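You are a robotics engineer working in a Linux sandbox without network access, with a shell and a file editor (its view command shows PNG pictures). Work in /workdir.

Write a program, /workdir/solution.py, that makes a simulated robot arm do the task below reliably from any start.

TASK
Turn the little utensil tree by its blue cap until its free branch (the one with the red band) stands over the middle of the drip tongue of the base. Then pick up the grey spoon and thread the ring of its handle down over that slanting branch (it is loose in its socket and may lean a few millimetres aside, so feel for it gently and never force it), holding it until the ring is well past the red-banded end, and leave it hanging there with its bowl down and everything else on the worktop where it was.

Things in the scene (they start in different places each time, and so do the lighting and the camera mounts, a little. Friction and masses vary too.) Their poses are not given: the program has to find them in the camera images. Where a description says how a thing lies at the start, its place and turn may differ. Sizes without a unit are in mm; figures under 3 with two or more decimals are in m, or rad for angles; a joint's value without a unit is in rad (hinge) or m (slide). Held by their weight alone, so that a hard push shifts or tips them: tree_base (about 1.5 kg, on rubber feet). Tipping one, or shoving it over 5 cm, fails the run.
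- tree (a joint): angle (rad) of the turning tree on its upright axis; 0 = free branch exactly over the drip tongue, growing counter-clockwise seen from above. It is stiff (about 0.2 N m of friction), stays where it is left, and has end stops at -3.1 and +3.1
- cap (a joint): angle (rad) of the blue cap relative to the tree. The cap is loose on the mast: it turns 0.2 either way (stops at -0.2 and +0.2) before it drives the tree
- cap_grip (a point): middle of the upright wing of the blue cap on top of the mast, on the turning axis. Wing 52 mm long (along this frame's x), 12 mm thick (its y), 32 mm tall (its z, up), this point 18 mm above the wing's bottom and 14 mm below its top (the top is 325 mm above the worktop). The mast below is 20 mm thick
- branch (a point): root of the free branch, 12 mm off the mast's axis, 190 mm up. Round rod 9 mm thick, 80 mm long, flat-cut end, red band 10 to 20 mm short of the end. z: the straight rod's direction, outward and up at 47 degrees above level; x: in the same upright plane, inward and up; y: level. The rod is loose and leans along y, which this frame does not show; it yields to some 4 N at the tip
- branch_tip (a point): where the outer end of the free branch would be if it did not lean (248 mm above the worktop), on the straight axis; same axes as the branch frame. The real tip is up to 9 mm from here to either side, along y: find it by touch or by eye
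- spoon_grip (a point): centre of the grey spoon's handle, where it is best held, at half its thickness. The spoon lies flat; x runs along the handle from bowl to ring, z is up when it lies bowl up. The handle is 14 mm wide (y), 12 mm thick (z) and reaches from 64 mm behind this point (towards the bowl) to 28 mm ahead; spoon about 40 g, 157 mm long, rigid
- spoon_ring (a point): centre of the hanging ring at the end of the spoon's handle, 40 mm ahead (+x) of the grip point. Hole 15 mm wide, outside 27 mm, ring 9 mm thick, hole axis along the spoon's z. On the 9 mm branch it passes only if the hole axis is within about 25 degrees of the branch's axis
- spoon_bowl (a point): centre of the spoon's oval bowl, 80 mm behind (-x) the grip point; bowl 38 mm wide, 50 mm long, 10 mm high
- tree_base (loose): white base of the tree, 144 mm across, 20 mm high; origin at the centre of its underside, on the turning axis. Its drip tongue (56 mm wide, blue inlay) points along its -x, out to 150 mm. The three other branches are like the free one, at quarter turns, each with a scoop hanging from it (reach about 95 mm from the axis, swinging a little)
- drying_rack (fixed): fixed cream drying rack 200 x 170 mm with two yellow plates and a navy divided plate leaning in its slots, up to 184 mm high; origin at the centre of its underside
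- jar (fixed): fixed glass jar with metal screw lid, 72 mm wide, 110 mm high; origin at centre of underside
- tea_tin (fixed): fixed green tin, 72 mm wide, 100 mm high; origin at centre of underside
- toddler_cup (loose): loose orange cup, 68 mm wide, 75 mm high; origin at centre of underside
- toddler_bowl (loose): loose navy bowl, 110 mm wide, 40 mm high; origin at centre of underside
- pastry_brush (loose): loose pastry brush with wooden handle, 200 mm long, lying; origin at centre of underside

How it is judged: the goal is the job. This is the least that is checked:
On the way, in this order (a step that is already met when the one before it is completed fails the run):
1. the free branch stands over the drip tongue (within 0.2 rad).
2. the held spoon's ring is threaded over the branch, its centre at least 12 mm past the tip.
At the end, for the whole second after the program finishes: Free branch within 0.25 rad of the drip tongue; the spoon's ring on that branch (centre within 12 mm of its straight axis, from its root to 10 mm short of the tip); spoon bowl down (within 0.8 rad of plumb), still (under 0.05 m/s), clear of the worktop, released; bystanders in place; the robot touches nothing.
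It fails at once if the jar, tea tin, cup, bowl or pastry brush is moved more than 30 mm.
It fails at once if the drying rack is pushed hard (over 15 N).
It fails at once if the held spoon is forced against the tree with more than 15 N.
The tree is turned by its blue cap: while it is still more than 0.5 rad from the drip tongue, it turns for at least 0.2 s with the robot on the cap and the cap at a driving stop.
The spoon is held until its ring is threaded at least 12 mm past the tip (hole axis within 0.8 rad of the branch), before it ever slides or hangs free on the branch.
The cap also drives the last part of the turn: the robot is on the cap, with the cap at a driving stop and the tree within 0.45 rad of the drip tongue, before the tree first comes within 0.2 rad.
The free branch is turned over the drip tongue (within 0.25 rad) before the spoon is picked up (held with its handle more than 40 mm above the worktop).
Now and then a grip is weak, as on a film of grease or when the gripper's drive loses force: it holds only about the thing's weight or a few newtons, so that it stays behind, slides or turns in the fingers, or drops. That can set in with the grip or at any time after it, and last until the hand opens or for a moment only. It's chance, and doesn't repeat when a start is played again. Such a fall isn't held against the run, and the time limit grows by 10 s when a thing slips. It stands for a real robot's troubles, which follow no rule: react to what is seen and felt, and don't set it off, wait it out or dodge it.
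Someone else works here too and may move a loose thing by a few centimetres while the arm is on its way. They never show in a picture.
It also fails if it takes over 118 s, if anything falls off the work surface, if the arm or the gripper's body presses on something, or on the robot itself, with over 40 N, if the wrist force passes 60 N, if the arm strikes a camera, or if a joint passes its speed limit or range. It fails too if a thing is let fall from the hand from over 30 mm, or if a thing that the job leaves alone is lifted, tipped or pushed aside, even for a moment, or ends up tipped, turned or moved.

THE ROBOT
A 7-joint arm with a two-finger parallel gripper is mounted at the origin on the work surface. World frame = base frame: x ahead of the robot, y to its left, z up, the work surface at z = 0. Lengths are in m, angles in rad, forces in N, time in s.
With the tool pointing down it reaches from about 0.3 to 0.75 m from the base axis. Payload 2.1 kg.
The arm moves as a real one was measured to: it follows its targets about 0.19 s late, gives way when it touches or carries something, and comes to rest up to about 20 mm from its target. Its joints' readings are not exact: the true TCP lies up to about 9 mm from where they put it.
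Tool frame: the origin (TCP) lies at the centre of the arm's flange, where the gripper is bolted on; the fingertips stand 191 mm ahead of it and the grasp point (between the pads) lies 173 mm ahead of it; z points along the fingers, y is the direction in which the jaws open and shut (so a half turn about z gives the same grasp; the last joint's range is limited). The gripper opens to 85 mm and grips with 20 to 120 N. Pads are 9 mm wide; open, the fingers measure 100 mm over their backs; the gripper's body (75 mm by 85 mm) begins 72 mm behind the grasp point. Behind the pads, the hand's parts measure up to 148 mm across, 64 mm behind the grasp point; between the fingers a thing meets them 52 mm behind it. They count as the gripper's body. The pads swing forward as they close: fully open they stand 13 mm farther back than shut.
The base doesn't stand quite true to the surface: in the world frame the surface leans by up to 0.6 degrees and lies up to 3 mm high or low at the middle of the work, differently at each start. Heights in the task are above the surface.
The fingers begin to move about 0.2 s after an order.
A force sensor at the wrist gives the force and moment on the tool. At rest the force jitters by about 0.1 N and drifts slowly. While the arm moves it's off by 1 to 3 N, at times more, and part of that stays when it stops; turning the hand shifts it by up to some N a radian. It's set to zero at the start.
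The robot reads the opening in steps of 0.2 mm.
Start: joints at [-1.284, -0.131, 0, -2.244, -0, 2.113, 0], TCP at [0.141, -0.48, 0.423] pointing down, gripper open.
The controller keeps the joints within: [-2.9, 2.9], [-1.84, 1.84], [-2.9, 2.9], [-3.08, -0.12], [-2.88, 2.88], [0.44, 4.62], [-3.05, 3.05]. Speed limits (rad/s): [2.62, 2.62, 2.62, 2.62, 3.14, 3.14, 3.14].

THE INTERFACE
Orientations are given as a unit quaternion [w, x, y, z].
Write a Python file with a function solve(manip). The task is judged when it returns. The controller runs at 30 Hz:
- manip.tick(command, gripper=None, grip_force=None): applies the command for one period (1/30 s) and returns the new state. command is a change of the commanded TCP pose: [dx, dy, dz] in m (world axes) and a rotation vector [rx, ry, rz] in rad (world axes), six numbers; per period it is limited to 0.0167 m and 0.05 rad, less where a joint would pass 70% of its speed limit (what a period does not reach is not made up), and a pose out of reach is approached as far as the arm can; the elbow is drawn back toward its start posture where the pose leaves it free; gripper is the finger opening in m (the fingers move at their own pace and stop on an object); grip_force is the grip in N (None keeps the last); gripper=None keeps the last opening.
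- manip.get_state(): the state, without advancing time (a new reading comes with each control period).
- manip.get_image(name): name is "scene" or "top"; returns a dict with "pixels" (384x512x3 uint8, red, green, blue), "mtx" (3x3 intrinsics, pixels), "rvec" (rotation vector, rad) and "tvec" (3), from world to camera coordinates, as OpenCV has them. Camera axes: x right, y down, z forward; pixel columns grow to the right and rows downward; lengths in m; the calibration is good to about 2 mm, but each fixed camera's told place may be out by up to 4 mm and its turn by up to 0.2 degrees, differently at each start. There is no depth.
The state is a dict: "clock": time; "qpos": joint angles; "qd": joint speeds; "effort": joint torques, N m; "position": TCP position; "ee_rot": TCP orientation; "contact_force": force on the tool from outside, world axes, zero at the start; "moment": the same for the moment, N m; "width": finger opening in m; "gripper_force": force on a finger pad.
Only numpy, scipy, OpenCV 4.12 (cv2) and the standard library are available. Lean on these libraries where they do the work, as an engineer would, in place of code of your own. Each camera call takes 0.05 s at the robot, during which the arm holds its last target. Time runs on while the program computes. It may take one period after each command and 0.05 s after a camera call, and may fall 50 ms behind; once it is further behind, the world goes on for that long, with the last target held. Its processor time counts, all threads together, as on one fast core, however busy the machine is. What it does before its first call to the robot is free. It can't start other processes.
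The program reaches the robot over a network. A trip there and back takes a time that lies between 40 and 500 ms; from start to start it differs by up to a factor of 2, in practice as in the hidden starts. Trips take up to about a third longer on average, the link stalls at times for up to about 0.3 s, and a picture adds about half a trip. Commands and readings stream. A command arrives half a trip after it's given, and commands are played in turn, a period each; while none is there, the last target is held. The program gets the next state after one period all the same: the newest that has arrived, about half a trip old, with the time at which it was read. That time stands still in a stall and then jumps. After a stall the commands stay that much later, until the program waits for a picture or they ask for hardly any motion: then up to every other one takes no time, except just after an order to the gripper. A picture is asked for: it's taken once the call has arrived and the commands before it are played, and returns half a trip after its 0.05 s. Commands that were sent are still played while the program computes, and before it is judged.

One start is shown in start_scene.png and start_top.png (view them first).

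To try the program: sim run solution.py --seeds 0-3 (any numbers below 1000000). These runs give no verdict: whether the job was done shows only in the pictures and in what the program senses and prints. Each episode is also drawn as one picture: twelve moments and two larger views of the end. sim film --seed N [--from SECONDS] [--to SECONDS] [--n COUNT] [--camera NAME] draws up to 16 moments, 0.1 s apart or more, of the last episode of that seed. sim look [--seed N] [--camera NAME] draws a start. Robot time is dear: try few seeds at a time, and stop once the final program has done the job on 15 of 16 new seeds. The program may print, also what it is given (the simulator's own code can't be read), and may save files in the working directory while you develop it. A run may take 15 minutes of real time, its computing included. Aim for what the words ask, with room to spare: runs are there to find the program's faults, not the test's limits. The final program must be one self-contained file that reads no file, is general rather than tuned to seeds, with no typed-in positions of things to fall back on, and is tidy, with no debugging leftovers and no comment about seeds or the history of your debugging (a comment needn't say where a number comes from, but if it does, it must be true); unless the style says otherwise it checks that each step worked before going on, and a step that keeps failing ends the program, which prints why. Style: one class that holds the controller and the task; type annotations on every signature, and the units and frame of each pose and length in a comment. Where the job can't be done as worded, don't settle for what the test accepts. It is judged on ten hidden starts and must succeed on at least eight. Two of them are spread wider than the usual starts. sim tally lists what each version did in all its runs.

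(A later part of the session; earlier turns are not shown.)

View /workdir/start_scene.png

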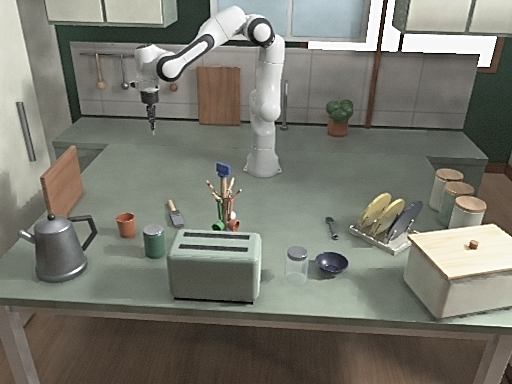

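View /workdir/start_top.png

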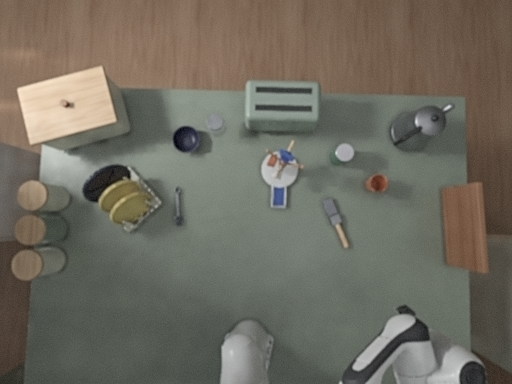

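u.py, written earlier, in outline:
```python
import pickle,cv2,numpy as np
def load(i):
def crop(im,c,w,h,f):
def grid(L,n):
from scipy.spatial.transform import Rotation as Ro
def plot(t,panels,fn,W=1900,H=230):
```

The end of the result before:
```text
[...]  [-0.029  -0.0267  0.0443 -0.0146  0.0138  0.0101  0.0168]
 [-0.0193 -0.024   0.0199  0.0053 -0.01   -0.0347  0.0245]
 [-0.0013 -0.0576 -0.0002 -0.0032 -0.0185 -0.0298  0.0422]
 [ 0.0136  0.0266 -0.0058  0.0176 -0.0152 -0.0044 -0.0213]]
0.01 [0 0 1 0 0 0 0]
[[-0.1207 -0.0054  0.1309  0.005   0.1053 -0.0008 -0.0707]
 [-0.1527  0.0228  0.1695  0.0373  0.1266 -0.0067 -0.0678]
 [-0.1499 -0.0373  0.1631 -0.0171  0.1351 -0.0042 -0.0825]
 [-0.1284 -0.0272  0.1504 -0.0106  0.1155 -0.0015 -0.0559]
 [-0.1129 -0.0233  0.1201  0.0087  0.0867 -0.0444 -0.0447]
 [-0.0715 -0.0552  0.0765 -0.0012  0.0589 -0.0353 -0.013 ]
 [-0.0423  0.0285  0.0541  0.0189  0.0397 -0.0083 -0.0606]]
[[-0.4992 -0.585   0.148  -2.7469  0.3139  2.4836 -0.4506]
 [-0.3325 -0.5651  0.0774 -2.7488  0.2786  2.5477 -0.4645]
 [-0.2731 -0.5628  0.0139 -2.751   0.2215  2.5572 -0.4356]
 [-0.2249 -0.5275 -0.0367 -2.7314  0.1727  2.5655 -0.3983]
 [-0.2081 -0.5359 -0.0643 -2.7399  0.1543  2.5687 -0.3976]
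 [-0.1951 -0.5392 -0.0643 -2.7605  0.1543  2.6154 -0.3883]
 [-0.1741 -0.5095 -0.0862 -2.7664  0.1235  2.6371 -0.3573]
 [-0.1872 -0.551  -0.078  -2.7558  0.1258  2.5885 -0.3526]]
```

```bash
cd /workdir; cat > a4.py <<'E'
exec(open('a3.py').read().split("tc=np")[0])
for k,W in[(.02,np.r_[0,1,1,1,1,1,1]),(.017,np.r_[0,1,1,1,1,1,0]),(.015,np.r_[0,1,1,1,1,1,0]),(.0167,np.r_[0,0,1,0,1,0,0])]:
    Q=run(k,W);print(k,W);print((Q-q)[[145,200,300,450,590,1000,1800]])
Q=run(.02,np.r_[0,1,1,1,1,1,1]);tc=np.arange(len(t))/30+.13+1/30
Qt=np.array([np.interp(t,tc,Q[:,i]) for i in range(7)]).T
Js=np.array([fk(x)[1] for x in q]);K=np.diag([40,30,50,25,35,25,10.])+np.einsum('nai,a,naj->nij',Js,[400,400,400,15,15,15.],Js)
D=np.diag([4,6,5,5,3,2,1.])+np.einsum('nai,a,naj->nij',Js,[37,37,37,2,2,2.],Js)
tau=np.einsum('nij,nj->ni',K,Qt-q)-np.einsum('nij,nj->ni',D,qd)
m=(t>3)&(t<19.8);E=g('effort')
plot(t[m],[('tau, qd*20, eff',np.c_[tau[m,i],qd[m,i]*20,E[m,i]-E[m,i].mean()]) for i in range(7)],'z.png',H=200)
E
python3 a4.py
```

View /workdir/z.png

```text
0.02 [0 1 1 1 1 1 1]
[[ 0.1283  0.0016 -0.1327 -0.0066 -0.1451  0.0338  0.1084]
 [ 0.1313  0.025  -0.1284  0.0269 -0.1465  0.0241  0.1281]
 [ 0.1144 -0.0418 -0.1201 -0.0256 -0.1403  0.0202  0.1145]
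 [ 0.1069 -0.0343 -0.1026 -0.0171 -0.1321  0.0171  0.1212]
 [ 0.0983 -0.0314 -0.1074  0.0035 -0.137  -0.0295  0.1153]
 [ 0.088  -0.0645 -0.0987 -0.0042 -0.1204 -0.0272  0.1147]
 [ 0.1114  0.0195 -0.1113  0.0165 -0.1142 -0.0013  0.0497]]
0.017 [0 1 1 1 1 1 0]
[[ 0.0075  0.0023 -0.0034 -0.0022 -0.0203  0.0211  0.0192]
 [ 0.0013  0.029   0.0093  0.0302 -0.0179  0.0148  0.0358]
 [ 0.0002 -0.0354  0.0034 -0.0235 -0.0177  0.0143  0.0268]
 [-0.0029 -0.0274  0.0163 -0.0153 -0.0136  0.0122  0.0364]
 [-0.0041 -0.0246  0.0035  0.0049 -0.0262 -0.0336  0.036 ]
 [-0.0086 -0.0572  0.0078 -0.003  -0.0103 -0.0303  0.0363]
 [ 0.0058  0.0269  0.0025  0.0177 -0.0075 -0.0049 -0.0268]]
0.015 [0 1 1 1 1 1 0]
[[-0.0073  0.0018  0.0122 -0.0015 -0.0055  0.019   0.0086]
 [-0.0134  0.0289  0.0247  0.0307 -0.0038  0.0132  0.0257]
 [-0.0096 -0.0351  0.014  -0.0232 -0.0074  0.0135  0.0194]
 [-0.0067 -0.0272  0.0204 -0.0152 -0.0095  0.0119  0.0335]
 [-0.006  -0.0245  0.0056  0.005  -0.0241 -0.0337  0.0346]
 [-0.0068 -0.0573  0.0058 -0.0031 -0.0124 -0.0302  0.0378]
 [ 0.0072  0.0269  0.001   0.0177 -0.0089 -0.0048 -0.0258]]
0.0167 [0 0 1 0 1 0 0]
[[ 0.0269  0.0027 -0.024  -0.0031 -0.0399  0.0236  0.0332]
 [ 0.0264  0.0289 -0.0171  0.0293 -0.0422  0.0172  0.0533]
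 [ 0.0265 -0.0363 -0.0249 -0.0242 -0.0454  0.0163  0.0466]
 [ 0.0259 -0.0286 -0.0148 -0.016  -0.0442  0.0142  0.0583]
 [ 0.024  -0.0259 -0.0268  0.0043 -0.0561 -0.0319  0.0574]
 [ 0.0191 -0.0588 -0.0226 -0.0036 -0.0415 -0.0288  0.0585]
 [ 0.0354  0.0254 -0.0293  0.0172 -0.0369 -0.0033 -0.0057]]
```

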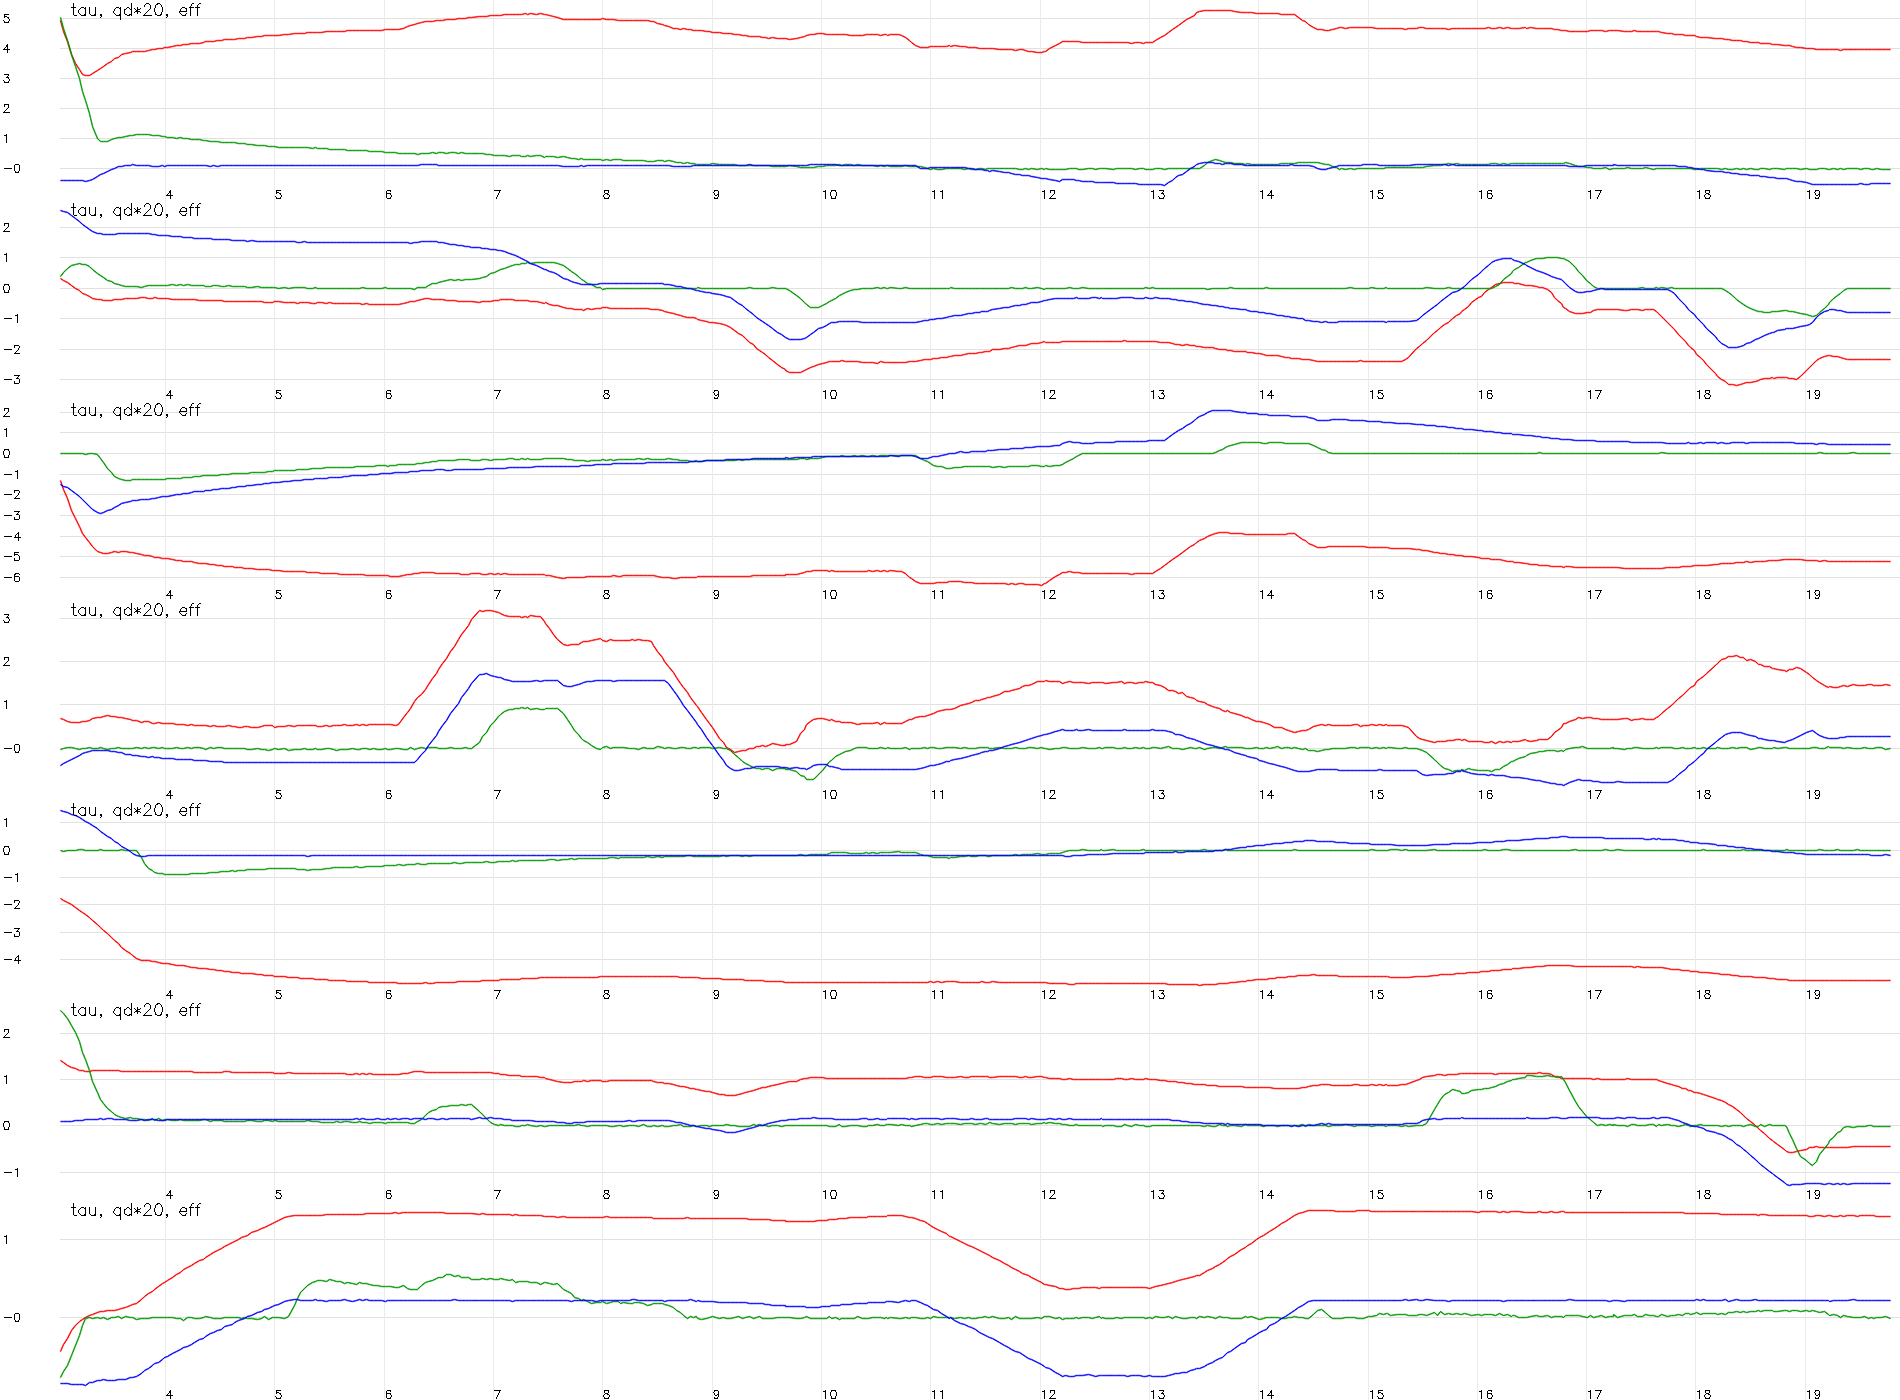

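```bash
cd /workdir; cat > a4.py <<'E'
exec(open('a3.py').read().split("tc=np")[0])
Q=run(.5/30,np.r_[0,1,1,1,1,1,0]);E=g('effort');Js=np.array([fk(x)[1] for x in q])
m=(t>3.3)&(t<19.8)
for lag in (.1,.133,.167,.2,.233,.267):
  tc=np.arange(len(t))/30+lag
  Qt=np.array([np.interp(t,tc,Q[:,i]) for i in range(7)]).T;e=Qt-q
  rows=[];y=[]
  for n in np.where(m)[0]:
    J=Js[n];A=np.c_[np.diag(e[n]),J[:3].T@J[:3]@e[n],J[3:].T@J[3:]@e[n],-np.diag(qd[n]),-J[:3].T@J[:3]@qd[n],np.kron(np.eye(7),np.r_[1,q[n,[1,2,3,5]]-q[300,[1,2,3,5]]])]
    rows.append(A);y.append(E[n])
  A=np.vstack(rows);y=np.concatenate(y);x=np.linalg.lstsq(A,y,rcond=None)[0];print(lag,np.std(A@x-y),x[:17].round(1))
tc=np.arange(len(t))/30+.2
Qt=np.array([np.interp(t,tc,Q[:,i]) for i in range(7)]).T
K=np.diag([40,30,50,25,35,25,10.])+np.einsum('nai,a,naj->nij',Js,[400,400,400,15,15,15.],Js)
D=np.diag([4,6,5,5,3,2,1.])+np.einsum('nai,a,naj->nij',Js,[37,37,37,2,2,2.],Js)
tau=np.einsum('nij,nj->ni',K,Qt-q)-np.einsum('nij,nj->ni',D,qd)
for i in range(7):
    print(i,[(np.median(tau[m&(s*qd[:,i]>.006),i]).round(2),np.std(tau[m&(s*qd[:,i]>.006),i]).round(2)) for s in(1,-1)], tau[m,i].min(),tau[m,i].max())
E
python3 a4.py 2>/dev/null
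```

```text
0.1 0.13584573860331783 [ 11.1  26.8  20.5  19.7  29.   19.5  15.5 272.1   6.5  12.4   5.   -4.8   2.4  -7.6   4.1  -1.2  66.5]
0.133 0.126411002100859 [ 10.3  27.1  21.8  19.7  29.5  20.8  15.  298.8   7.5  12.1   5.2  -4.7   2.5  -7.8   4.4  -1.1  70.1]
0.167 0.11691290478412031 [  9.1  27.3  23.1  19.7  30.1  22.1  14.3 327.5   8.7  11.7   5.4  -4.6   2.6  -8.1   4.5  -1.   72.5]
0.2 0.10833577058682035 [  7.6  27.3  24.5  19.8  30.7  23.4  13.6 356.2   9.9  11.3   5.4  -4.6   2.6  -8.3   4.6  -0.9  73.4]
0.233 0.10095749142075441 [  5.6  27.2  25.8  20.   31.4  24.6  12.8 384.8  11.2  10.9   5.3  -4.8   2.7  -8.6   4.5  -0.8  72.5]
0.267 0.09586254648850265 [  3.3  27.1  27.   20.4  32.   25.8  12.  412.2  12.5  10.3   5.1  -5.1   2.7  -8.8   4.3  -0.8  68.9]
0 [(np.float64(-0.34), np.float64(0.39)), (np.float64(nan), np.float64(nan))] -0.6338907596440544 0.6471129719254078
1 [(np.float64(-0.11), np.float64(0.24)), (np.float64(-2.31), np.float64(0.26))] -2.6350098723964597 0.41652352164280654
2 [(np.float64(2.14), np.float64(0.21)), (np.float64(0.87), np.float64(0.36))] -0.04233592939779901 2.2673908968266434
3 [(np.float64(2.74), np.float64(0.25)), (np.float64(0.1), np.float64(0.17))] -0.16239961283262738 2.9038579362607098
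4 [(np.float64(nan), np.float64(nan)), (np.float64(-0.26), np.float64(0.16))] -0.8528428394038052 0.7048866302039504
5 [(np.float64(0.84), np.float64(0.07)), (np.float64(-0.63), np.float64(0.03))] -0.7085229134117651 0.9369189097040765
6 [(np.float64(0.39), np.float64(0.02)), (np.float64(nan), np.float64(nan))] -0.6250198342807064 0.5266810123754996
```

```bash
cd /workdir; cat > off.py <<'E'
from u import *
H=np.array([-1.284,-0.131,0,-2.244,0,2.113,0]);W=np.r_[0,1,1,1,1,1,0]
KQ=np.diag([40,30,50,25,35,25,10.]);KX=np.diag([400,400,400,15,15,15.])
class Fake:
    def __init__(s,q,rtt,f,b):
        s.q=q.copy();s.qt=q.copy();T,_=fk(q);s.P=T[:3,3].copy();s.R=Ro.from_matrix(T[:3,:3]);s.f=f;s.b=b
        s.buf=[np.zeros(6)]*int(round((rtt+.08)*30));s.qd=np.zeros(7);s.t=0
    def get_state(s):
        T,_=fk(s.q);return dict(clock=s.t,qpos=s.q.copy(),qd=s.qd.copy(),position=T[:3,3],ee_rot=Ro.from_matrix(T[:3,:3]).as_quat(scalar_first=True),contact_force=np.zeros(3),moment=np.zeros(3),width=.085,gripper_force=0.)
    def tick(s,c,g=None,gf=None):
        s.buf.append(np.array(c));c=s.buf.pop(0);s.t+=1/30
        s.P=s.P+c[:3];s.R=Ro.from_rotvec(c[3:])*s.R
        for it in range(2):
            T,J=fk(s.qt);e=np.r_[s.P-T[:3,3],(s.R*Ro.from_matrix(T[:3,:3]).inv()).as_rotvec()];Jp=np.linalg.pinv(J)
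            s.qt=s.qt+Jp@e+(it==0)/60*(np.eye(7)-Jp@J)@(W*(H-s.qt))
        J=fk(s.q)[1];K=KQ+J.T@KX@J;D=np.diag([4,6,5,5,3,2,1.])+J.T@np.diag([37,37,37,2,2,2.])@J+K/30
        r=K@(s.qt-s.q)-s.b;v=s.qd
        for it in range(25):
            for i in range(7):
                x=r[i]-D[i]@v+D[i,i]*v[i];v[i]=np.sign(x)*max(abs(x)-s.f[i],0)/D[i,i]
        s.q=s.q+v/30;return s.get_state()
F0=np.array([.5,1.1,.65,1.3,.7,.73,.45]);B0=np.array([0,-1.2,1.3,1.4,0.3,.1,0])
if __name__=='__main__':
    from scipy.optimize import least_squares
    log,ims=pickle.load(open('data/exp2.pkl','rb'));log=log[:590];g=lambda k:np.array([l[k] for l in log])
    def run(x):
        m=Fake(H,.27,x[:7],x[7:]);return np.array([m.tick(c)['qpos'] for c in g('c')])
    def res(x):
        return ((run(x)-g('qpos'))[115::5]*[2,3,2,3,1,1,1]).ravel()
    x=least_squares(res,np.r_[F0,B0],diff_step=None,x_scale=1,max_nfev=8,jac=lambda x:(lambda r0:np.array([(res(x+.03*e)-r0)/.03 for e in np.eye(14)]).T)(res(x))).x
    print(x.round(2),np.std((run(x)-g('qpos'))[115:],0))
E
time python3 off.py
```

```text
[ 15.79   1.16   0.29   1.17   0.99   0.63   0.61 -15.84  -1.22   1.07
   1.54   0.54   0.18  -0.16] [0.00597201 0.00401332 0.00602969 0.0026564  0.00585634 0.0021169
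 0.00513844]

real	0m37.357s
user	0m39.086s
sys	0m0.064s
```

```bash
cd /workdir; python3 -c "
from u import *
tp=[(410,205),(980,200),(1660,190),(432,540),(965,590),(1582,605),(400,985),(1035,910),(1635,948),(368,1285),(1025,1275),(1700,1335)]
sp=[(242,232),(893,250),(1528,250),(236,592),(880,638),(1524,635),(183,955),(830,970),(1552,943),(287,1315),(884,1320),(1460,1377)]
T=[];S=[]
for i in range(12):
    o=load(i);f=lambda p:((p[0]%640)/1.6+60,(p[1]%368)/1.6+60)
    a=o['top']['avg'];L=np.log(a+5);gr=L[...,1]-.4*L[...,0]-.6*L[...,2];rd=L[...,0]-L[...,1]
    v=lambda x:np.repeat(np.clip(x,0,255)[...,None],3,2)
    print(np.median(a[150:300,150:350],(0,1)),a[int(f(tp[i])[1])+5,int(f(tp[i])[0])-13])
    T.append(crop(v(rd*600+100),np.add(f(tp[i]),(0,5)),68,76,4));S.append(crop(v(gr*1200+60),f(sp[i]),36,52,7))
cv2.imwrite('z.png',grid(T,6));cv2.imwrite('z2.png',grid(S,6))"
```

View /workdir/z.png

View /workdir/z2.png

```text
[125.66666667 132.66666667 122.33333333] [166.33333333 147.         137.33333333]
[117. 124. 114.] [98.66666667 79.         66.66666667]
[114.         120.33333333 111.66666667] [185.66666667 184.66666667 184.33333333]
[114.66666667 121.66666667 112.        ] [177.66666667 180.33333333 175.        ]
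[110.         115.66666667 106.33333333] [178.         174.33333333 171.33333333]
[115.66666667 123.66666667 114.33333333] [179.33333333 181.66666667 181.33333333]
[125.33333333 133.         123.33333333] [180.33333333 168.33333333 161.33333333]
[125.33333333 132.         123.        ] [185.         185.         185.66666667]
[123.33333333 130.66666667 120.33333333] [178.66666667 170.33333333 160.33333333]
[119.         125.66666667 115.        ] [184.66666667 169.33333333 161.        ]
[122.33333333 128.66666667 119.        ] [187.33333333 185.33333333 184.        ]
[120.66666667 127.33333333 116.66666667] [181.66666667 183.66666667 177.        ]
```

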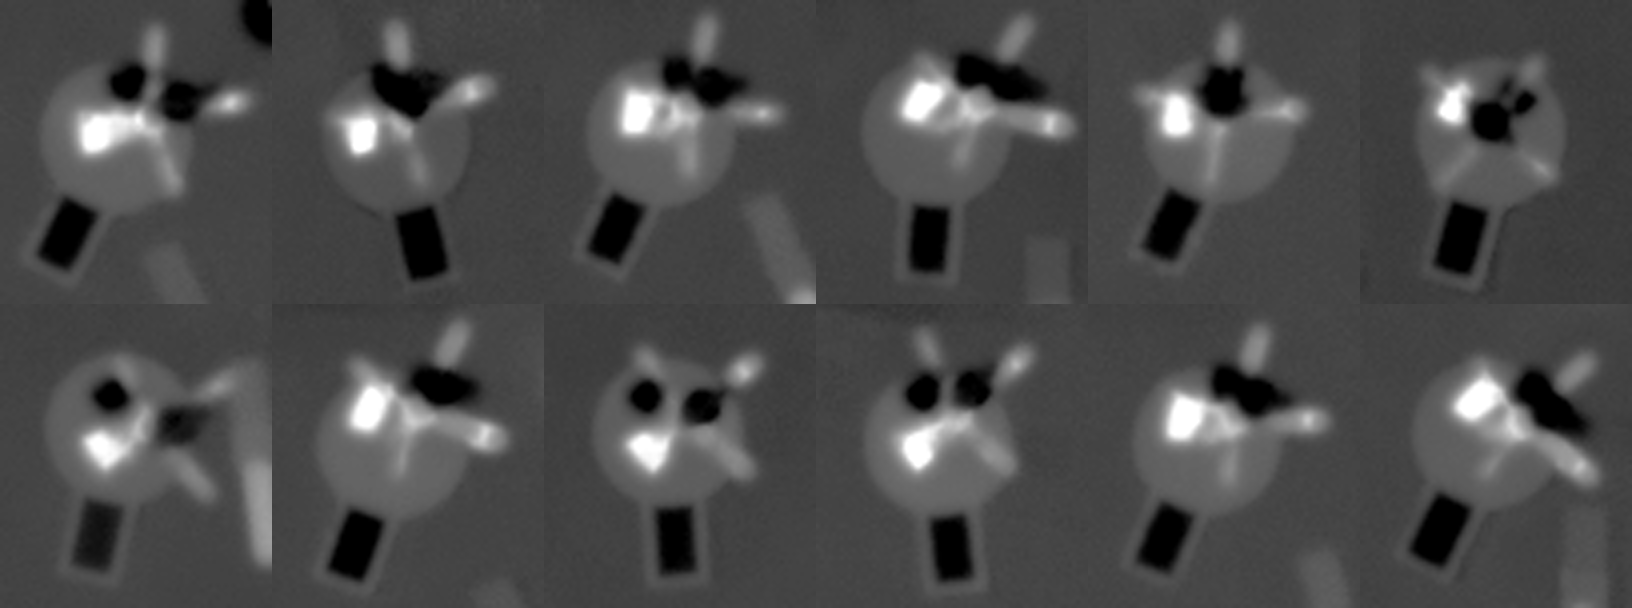

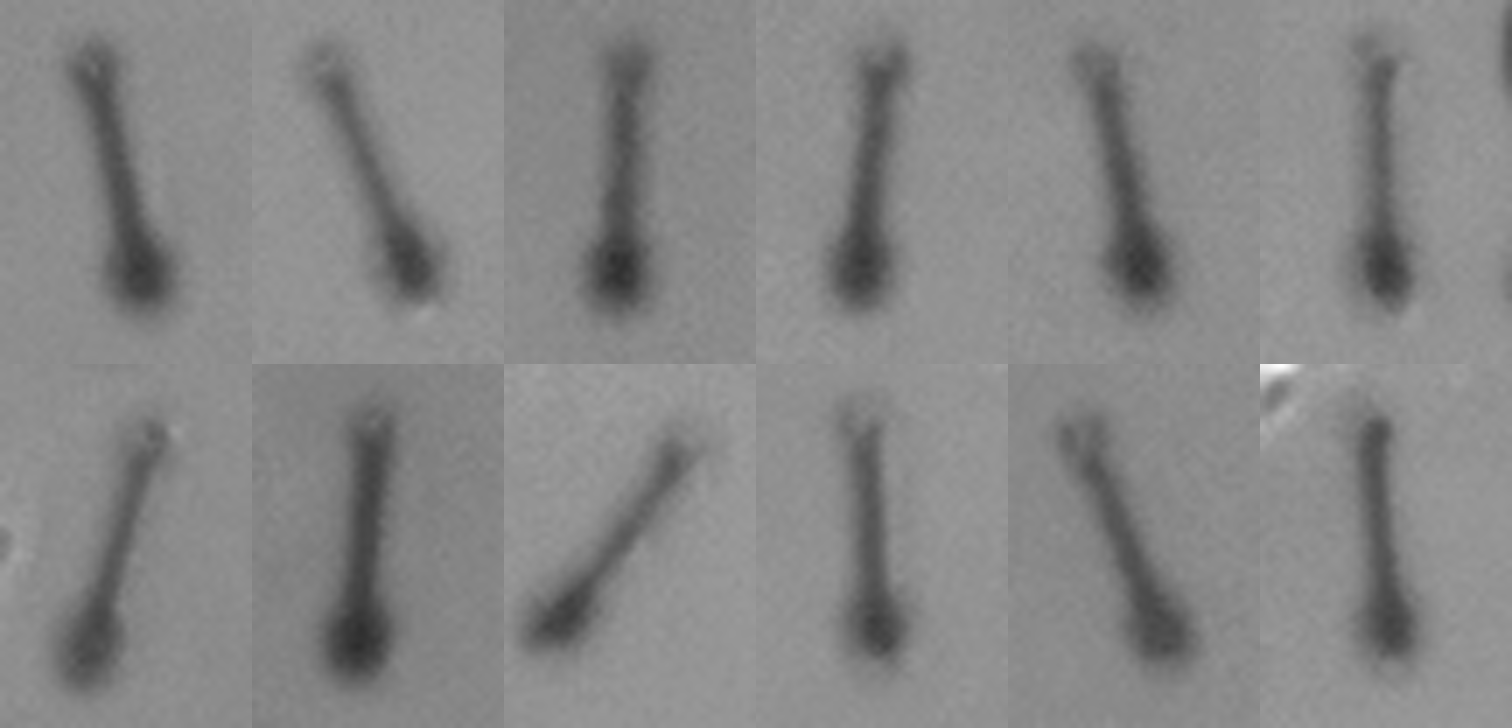

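```bash
cd /workdir; cat > vis.py <<'E'
from __future__ import annotations
import cv2, numpy as np
from scipy import ndimage, optimize
UP=np.array([0,0,1.])
SLOPE=np.radians(47)
def heading(a): return np.array([np.cos(a),np.sin(a),0.])
def wrap(a): return (a+np.pi)%(2*np.pi)-np.pi
def view(im):
    rgb=im['pixels'].astype(np.float32);r,g,b=np.moveaxis(np.log(rgb+5),2,0)
    R=cv2.Rodrigues(np.asarray(im['rvec'],float))[0]
    return dict(P=im['mtx']@np.c_[R,np.ravel(im['tvec'])],light=(r+g+b)/3,red=r-g,blue=b-np.maximum(r,g),grey=.4*r+.6*b-g)
def project(v,p):
    h=p@v['P'][:,:3].T+v['P'][:,3];return h[...,:2]/h[...,2:]
def lift(v,px,z):
    P=v['P'];h=np.linalg.solve(np.c_[P[:,:2],P[:,2]*z+P[:,3]],np.r_[px,1]);return np.r_[h[:2]/h[2],z]
def sample(v,ch,p):
    return ndimage.map_coordinates(v[ch],np.moveaxis(project(v,p),-1,0)[::-1],order=1,mode='nearest')
def ncc(a,b):
    a=a-a.mean();b=b-b.mean();return float((a*b).sum()/np.sqrt((a*a).sum()*(b*b).sum()+1e-12))
def maximise(f,x0,step):
    x0=np.array(x0,float);step=np.array(step)
    r=optimize.minimize(lambda u:-f(x0+u*step),np.zeros(len(x0)),method='Nelder-Mead',options=dict(initial_simplex=np.vstack([np.zeros(len(x0)),np.eye(len(x0))]),xatol=.02,fatol=1e-3))
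    return x0+r.x*step,-r.fun
def place(pose,x,y,z):
    c,s=np.cos(pose[2]),np.sin(pose[2]);return np.stack([pose[0]+c*x-s*y,pose[1]+s*x+c*y,z+0*x],-1)
def blobs(v):
    n,lab,st,_=cv2.connectedComponentsWithStats((v['blue']>.25).astype(np.uint8)&(v['light']>3.6))
    return [(np.array(ndimage.center_of_mass(lab==i))[::-1],st[i,4]) for i in range(1,n) if 40<st[i,4]<500]
def soft(m,s): return cv2.GaussianBlur(m.astype(np.float32),(0,0),s)
def find_tree(v):
    B=blobs(v);best=None
    x,y=np.meshgrid(np.arange(-.165,.09,.003),np.arange(-.087,.088,.003));r=np.hypot(x,y)
    inlay=soft((r>.072)&(x>-.144)&(x<0)&(abs(y)<.021),1.2);disc=soft(r<.072,1.2)
    ti=(x<-.06)&(abs(y)<.04);rim=(abs(r-.072)<.012)&~((x<0)&(abs(y)<.036))
    def score(p): return ncc(sample(v,'blue',place(p,x[ti],y[ti],.008)),inlay[ti])+ncc(sample(v,'light',place(p,x[rim],y[rim],.02)),disc[rim])
    for a,_ in B:
        for b,_ in B:
            cap=lift(v,a,.303);d=cap-lift(v,b,.008)
            if a is b or abs(np.hypot(*d[:2])-.108)>.025:continue
            p,s=maximise(score,[*cap[:2],np.arctan2(d[1],d[0])],[.004,.004,.05])
            if best is None or s>best[1]:best=(p,s,cap)
    return best
def rod(axis,a,s,side=0):
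    return axis*[1,1,0]+np.multiply.outer(.012+s*np.cos(SLOPE),heading(a))+np.multiply.outer(.19+s*np.sin(SLOPE),UP)+np.multiply.outer(side+0*s,heading(a+np.pi/2))
def ridge(v,axis,a,lean=0,s=np.linspace(.04,.076,10)):
    c,l,r=[sample(v,'red',rod(axis,a,s,lean*s/.08+o)) for o in(0,.009,-.009)]
    return np.clip(c-(l+r)/2,-.15,.15).mean()
def find_angle(v,axis):
    A=np.arange(0,2*np.pi,np.pi/60);S=np.array([ridge(v,axis,a) for a in A]).reshape(4,-1)
    a=A[S.sum(0).argmax()]+np.arange(4)*np.pi/2
    scoop=np.array([np.mean([sample(v,'red',(axis*[1,1,0]+r*heading(b)+h*UP)[None]) for r in(.035,.045,.055) for h in(.07,.08,.09)]) for b in a])
    band=np.array([max(sample(v,'red',rod(axis,b,np.array([.065]),o))[0] for o in(-.006,-.003,0,.003,.006)) for b in a])
    print(np.roll(scoop,-2).round(2),np.roll(scoop,-1).round(2),band.round(2),end=' ')
    k=(np.roll(scoop,-2)-np.roll(scoop,-1)+band).argmax()
    x,s=maximise(lambda x:sum(ridge(v,axis,x[0]+j*np.pi/2) for j in(1,2,3)),[a[k]],[.03])
    l,s2=maximise(lambda l:ridge(v,axis,x[0],l[0]),[0],[.003])
    return x[0],l[0],s,s2
def spoon_shape(x,y):
    r=np.hypot(x-.04,y)
    return ((abs(y)<.007)&(x>-.064)&(x<.03))|((r<.0135)&(r>.0075))|(np.hypot((x+.08)/.025,y/.019)<1)
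def find_spoon(v):
    st=.004
    xf,yf=np.meshgrid(np.arange(-120,69)*.001,np.arange(-32,33)*.001);fine=soft(spoon_shape(xf,yf),5)
    T=fine[::4,::4].copy();x,y=xf[::4,::4],yf[::4,::4]
    g=np.arange(-.52,.52,st);X,Y=np.meshgrid(g,g);c=[]
    base=np.median(sample(v,'grey',place([.5,0,0],X[::4,::4]*.5,Y[::4,::4],.006)))
    v=dict(v,grey=np.clip(v['grey']-base,-.2,.2))
    flat=sample(v,'grey',place([.45,0,0],X,Y,.006));n=len(g);mid=(-g[0]/st,)*2
    for a in np.arange(0,np.pi,np.pi/24):
        im=cv2.warpAffine(flat,cv2.getRotationMatrix2D(mid,np.degrees(a),1),(n,n))
        for flip in(0,1):
            S=cv2.matchTemplate(im,T[:,::-1].copy() if flip else T,cv2.TM_CCOEFF_NORMED);_,s,_,(i,j)=cv2.minMaxLoc(S)
            p=place([.45,0,a],g[i]+(x.max() if flip else -x.min()),g[j]-y.min(),0)
            c.append((s,[p[0],p[1],a+flip*np.pi]))
    c.sort(key=lambda e:-e[0])
    R=[maximise(lambda p:ncc(sample(v,'grey',place(p,x,y,.006)),T),p,[.003,.003,.05]) for _,p in c[:4]]
    p,s=max(R,key=lambda e:e[1]);other=max(e[0] for e in c if np.hypot(*(np.array(e[1])-p)[:2])>.1 ) if any(np.hypot(*(np.array(e[1])-p)[:2])>.1 for e in c) else 0
    return p,s,other,max(e[0] for e in c if abs(wrap(e[1][2]-p[2]))>2.8)
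if __name__=='__main__':
    from u import *;import time
    np.set_printoptions(precision=3,suppress=True,linewidth=200);L=[];Rr=[]
    for i in range(12):
        o=load(i);v=view(o['top']);t=time.process_time();p,s,cap=find_tree(v);ax=np.r_[p[:2],0]*.3+cap*.7
        print(i,[b[1] for b in blobs(v)],[b[1] for b in blobs(view(o['scene']))],p,round(s,2),(cap[:2]-p[:2])*1e3,end=' ');a,l,s1,s2=find_angle(v,ax);t1=time.process_time();sp=find_spoon(v)
        print('\n    ang',np.array([wrap(a-p[2]-np.pi),l*1e3,s1,s2]),sp[0],np.array(sp[1:]),round(t1-t,2),round(time.process_time()-t1,2))
        c=np.round(project(v,np.r_[p[:2],.1]));im=crop(o['top']['avg'],c,68,76,7);f=lambda q:tuple(((project(v,q)-c-.5+[33.5,37.5]+.5)*7).astype(int))
        for k in range(4):cv2.line(im,f(rod(ax,a+k*np.pi/2,np.array(0.))),f(rod(ax,a+k*np.pi/2,np.array(.08),l*(k==0))),(0,0,255) if k==0 else (0,255,0),1)
        for b in np.arange(0,6.3,.2):cv2.circle(im,f(np.r_[p[:2],.02]+.072*heading(b)),1,(0,0,0))
        for x in(-.15,-.144):
            for y in(-.028,-.021,.021,.028):cv2.circle(im,f(place(p,np.array(x),y,.008)),1,(0,0,255))
        L.append(im)
    cv2.imwrite('z.png',grid(L,4))
E
python3 vis.py
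```

View /workdir/z.png

```text
0 [np.int32(98), np.int32(97), np.int32(156)] [np.int32(117), np.int32(83)] [ 0.594 -0.23  -0.482] 1.65 [ 0.747 -5.171] [-0.   -0.03 -0.18  0.18] [ 0.18 -0.   -0.03 -0.18] [0.06 0.3  0.06 0.16] 
    ang [2.176 0.469 0.159 0.091] [0.564 0.17  0.228] [0.968 0.744 0.799] 0.04 0.07
1 [np.int32(41), np.int32(100), np.int32(150)] [np.int32(172)] [ 0.604 -0.055  0.214] 1.63 [ 4.503 -3.495] [ 0.01 -0.02 -0.22  0.22] [ 0.22  0.01 -0.02 -0.22] [0.07 0.11 0.03 0.14] 
    ang [1.531 2.484 0.117 0.058] [0.522 0.163 0.39 ] [0.962 0.775 0.728] 0.04 0.08
2 [np.int32(55), np.int32(100), np.int32(154)] [np.int32(133), np.int32(78)] [ 0.641 -0.165 -0.426] 1.69 [-1.865 -5.786] [-0.01 -0.14  0.2  -0.  ] [-0.   -0.01 -0.14  0.2 ] [0.26 0.06 0.12 0.05] 
    ang [ 1.921 -7.172  0.112  0.073] [ 0.522  0.146 -0.02 ] [0.963 0.782 0.738] 0.04 0.08
3 [np.int32(96), np.int32(132)] [np.int32(114)] [ 0.665 -0.26  -0.035] 1.73 [-2.326 -3.106] [-0.01 -0.11  0.19 -0.01] [-0.01 -0.01 -0.11  0.19] [0.05 0.04 0.18 0.05] 
    ang [1.133 1.266 0.064 0.047] [0.558 0.209 6.211] [0.957 0.737 0.768] 0.04 0.08
4 [np.int32(63), np.int32(85), np.int32(139)] [np.int32(90), np.int32(56)] [ 0.566 -0.018 -0.463] 1.8 [ 0.365 -0.58 ] [ 0.   -0.15  0.25  0.04] [ 0.04  0.   -0.15  0.25] [0.09 0.05 0.11 0.05] 
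    ang [1.88  7.547 0.128 0.055] [0.473 0.2   0.227] [0.957 0.735 0.734] 0.05 0.08
5 [np.int32(46), np.int32(90), np.int32(162)] [np.int32(104)] [ 0.51   0.02  -0.288] 1.75 [-1.164 -3.671] [ 0.03 -0.08  0.21  0.02] [ 0.02  0.03 -0.08  0.21] [0.03 0.03 0.06 0.02] 
    ang [ 1.156 -0.609  0.11   0.041] [0.472 0.164 0.044] [0.954 0.711 0.696] 0.05 0.07
6 [np.int32(81), np.int32(135)] [np.int32(112), np.int32(46)] [ 0.5   -0.214 -0.2  ] 1.67 [ 4.755 -2.103] [-0.   -0.02 -0.12  0.16] [ 0.16 -0.   -0.02 -0.12] [0.03 0.2  0.04 0.06] 
    ang [2.381 0.75  0.162 0.05 ] [0.583 0.307 6.046] [0.962 0.904 0.904] 0.04 0.08
7 [np.int32(54), np.int32(116), np.int32(167)] [np.int32(125)] [ 0.67  -0.172 -0.327] 1.65 [-2.467 -5.237] [-0.   -0.11  0.24  0.01] [ 0.01 -0.   -0.11  0.24] [0.07 0.07 0.16 0.05] 
    ang [1.484 1.312 0.085 0.056] [0.548 0.321 6.262] [0.968 0.777 0.749] 0.04 0.07
8 [np.int32(78), np.int32(135)] [np.int32(96)] [ 0.581 -0.115  0.099] 1.82 [ 1.129 -0.055] [-0.01 -0.13 -0.21  0.14] [ 0.14 -0.01 -0.13 -0.21] [0.04 0.2  0.06 0.14] 
    ang [ 2.22  -2.625  0.084  0.054] [0.614 0.069 5.682] [0.942 0.904 0.707] 0.04 0.08
9 [np.int32(54), np.int32(82), np.int32(45), np.int32(142)] [np.int32(135)] [ 0.658 -0.133  0.097] 1.54 [ 2.32  -1.169] [ 0.   -0.03 -0.23  0.17] [ 0.17  0.   -0.03 -0.23] [0.04 0.3  0.06 0.12] 
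    ang [2.042 3.656 0.124 0.065] [0.63  0.066 0.047] [0.956 0.684 0.73 ] 0.05 0.08
10 [np.int32(96), np.int32(141)] [np.int32(79), np.int32(44)] [ 0.654 -0.181 -0.387] 1.71 [ 1.917 -3.792] [ 0.   -0.16  0.22  0.  ] [ 0.    0.   -0.16  0.22] [0.23 0.05 0.15 0.07] 
    ang [1.786 6.562 0.122 0.062] [0.566 0.172 0.411] [0.962 0.791 0.763] 0.04 0.08
11 [np.int32(57), np.int32(102), np.int32(151)] [np.int32(107), np.int32(85)] [ 0.536 -0.243 -0.452] 1.69 [-2.163 -2.674] [-0.01 -0.19  0.22 -0.01] [-0.01 -0.01 -0.19  0.22] [0.15 0.05 0.13 0.06] 
    ang [ 1.275 -4.219  0.102  0.054] [0.466 0.35  0.113] [0.935 0.721 0.782] 0.04 0.08
```

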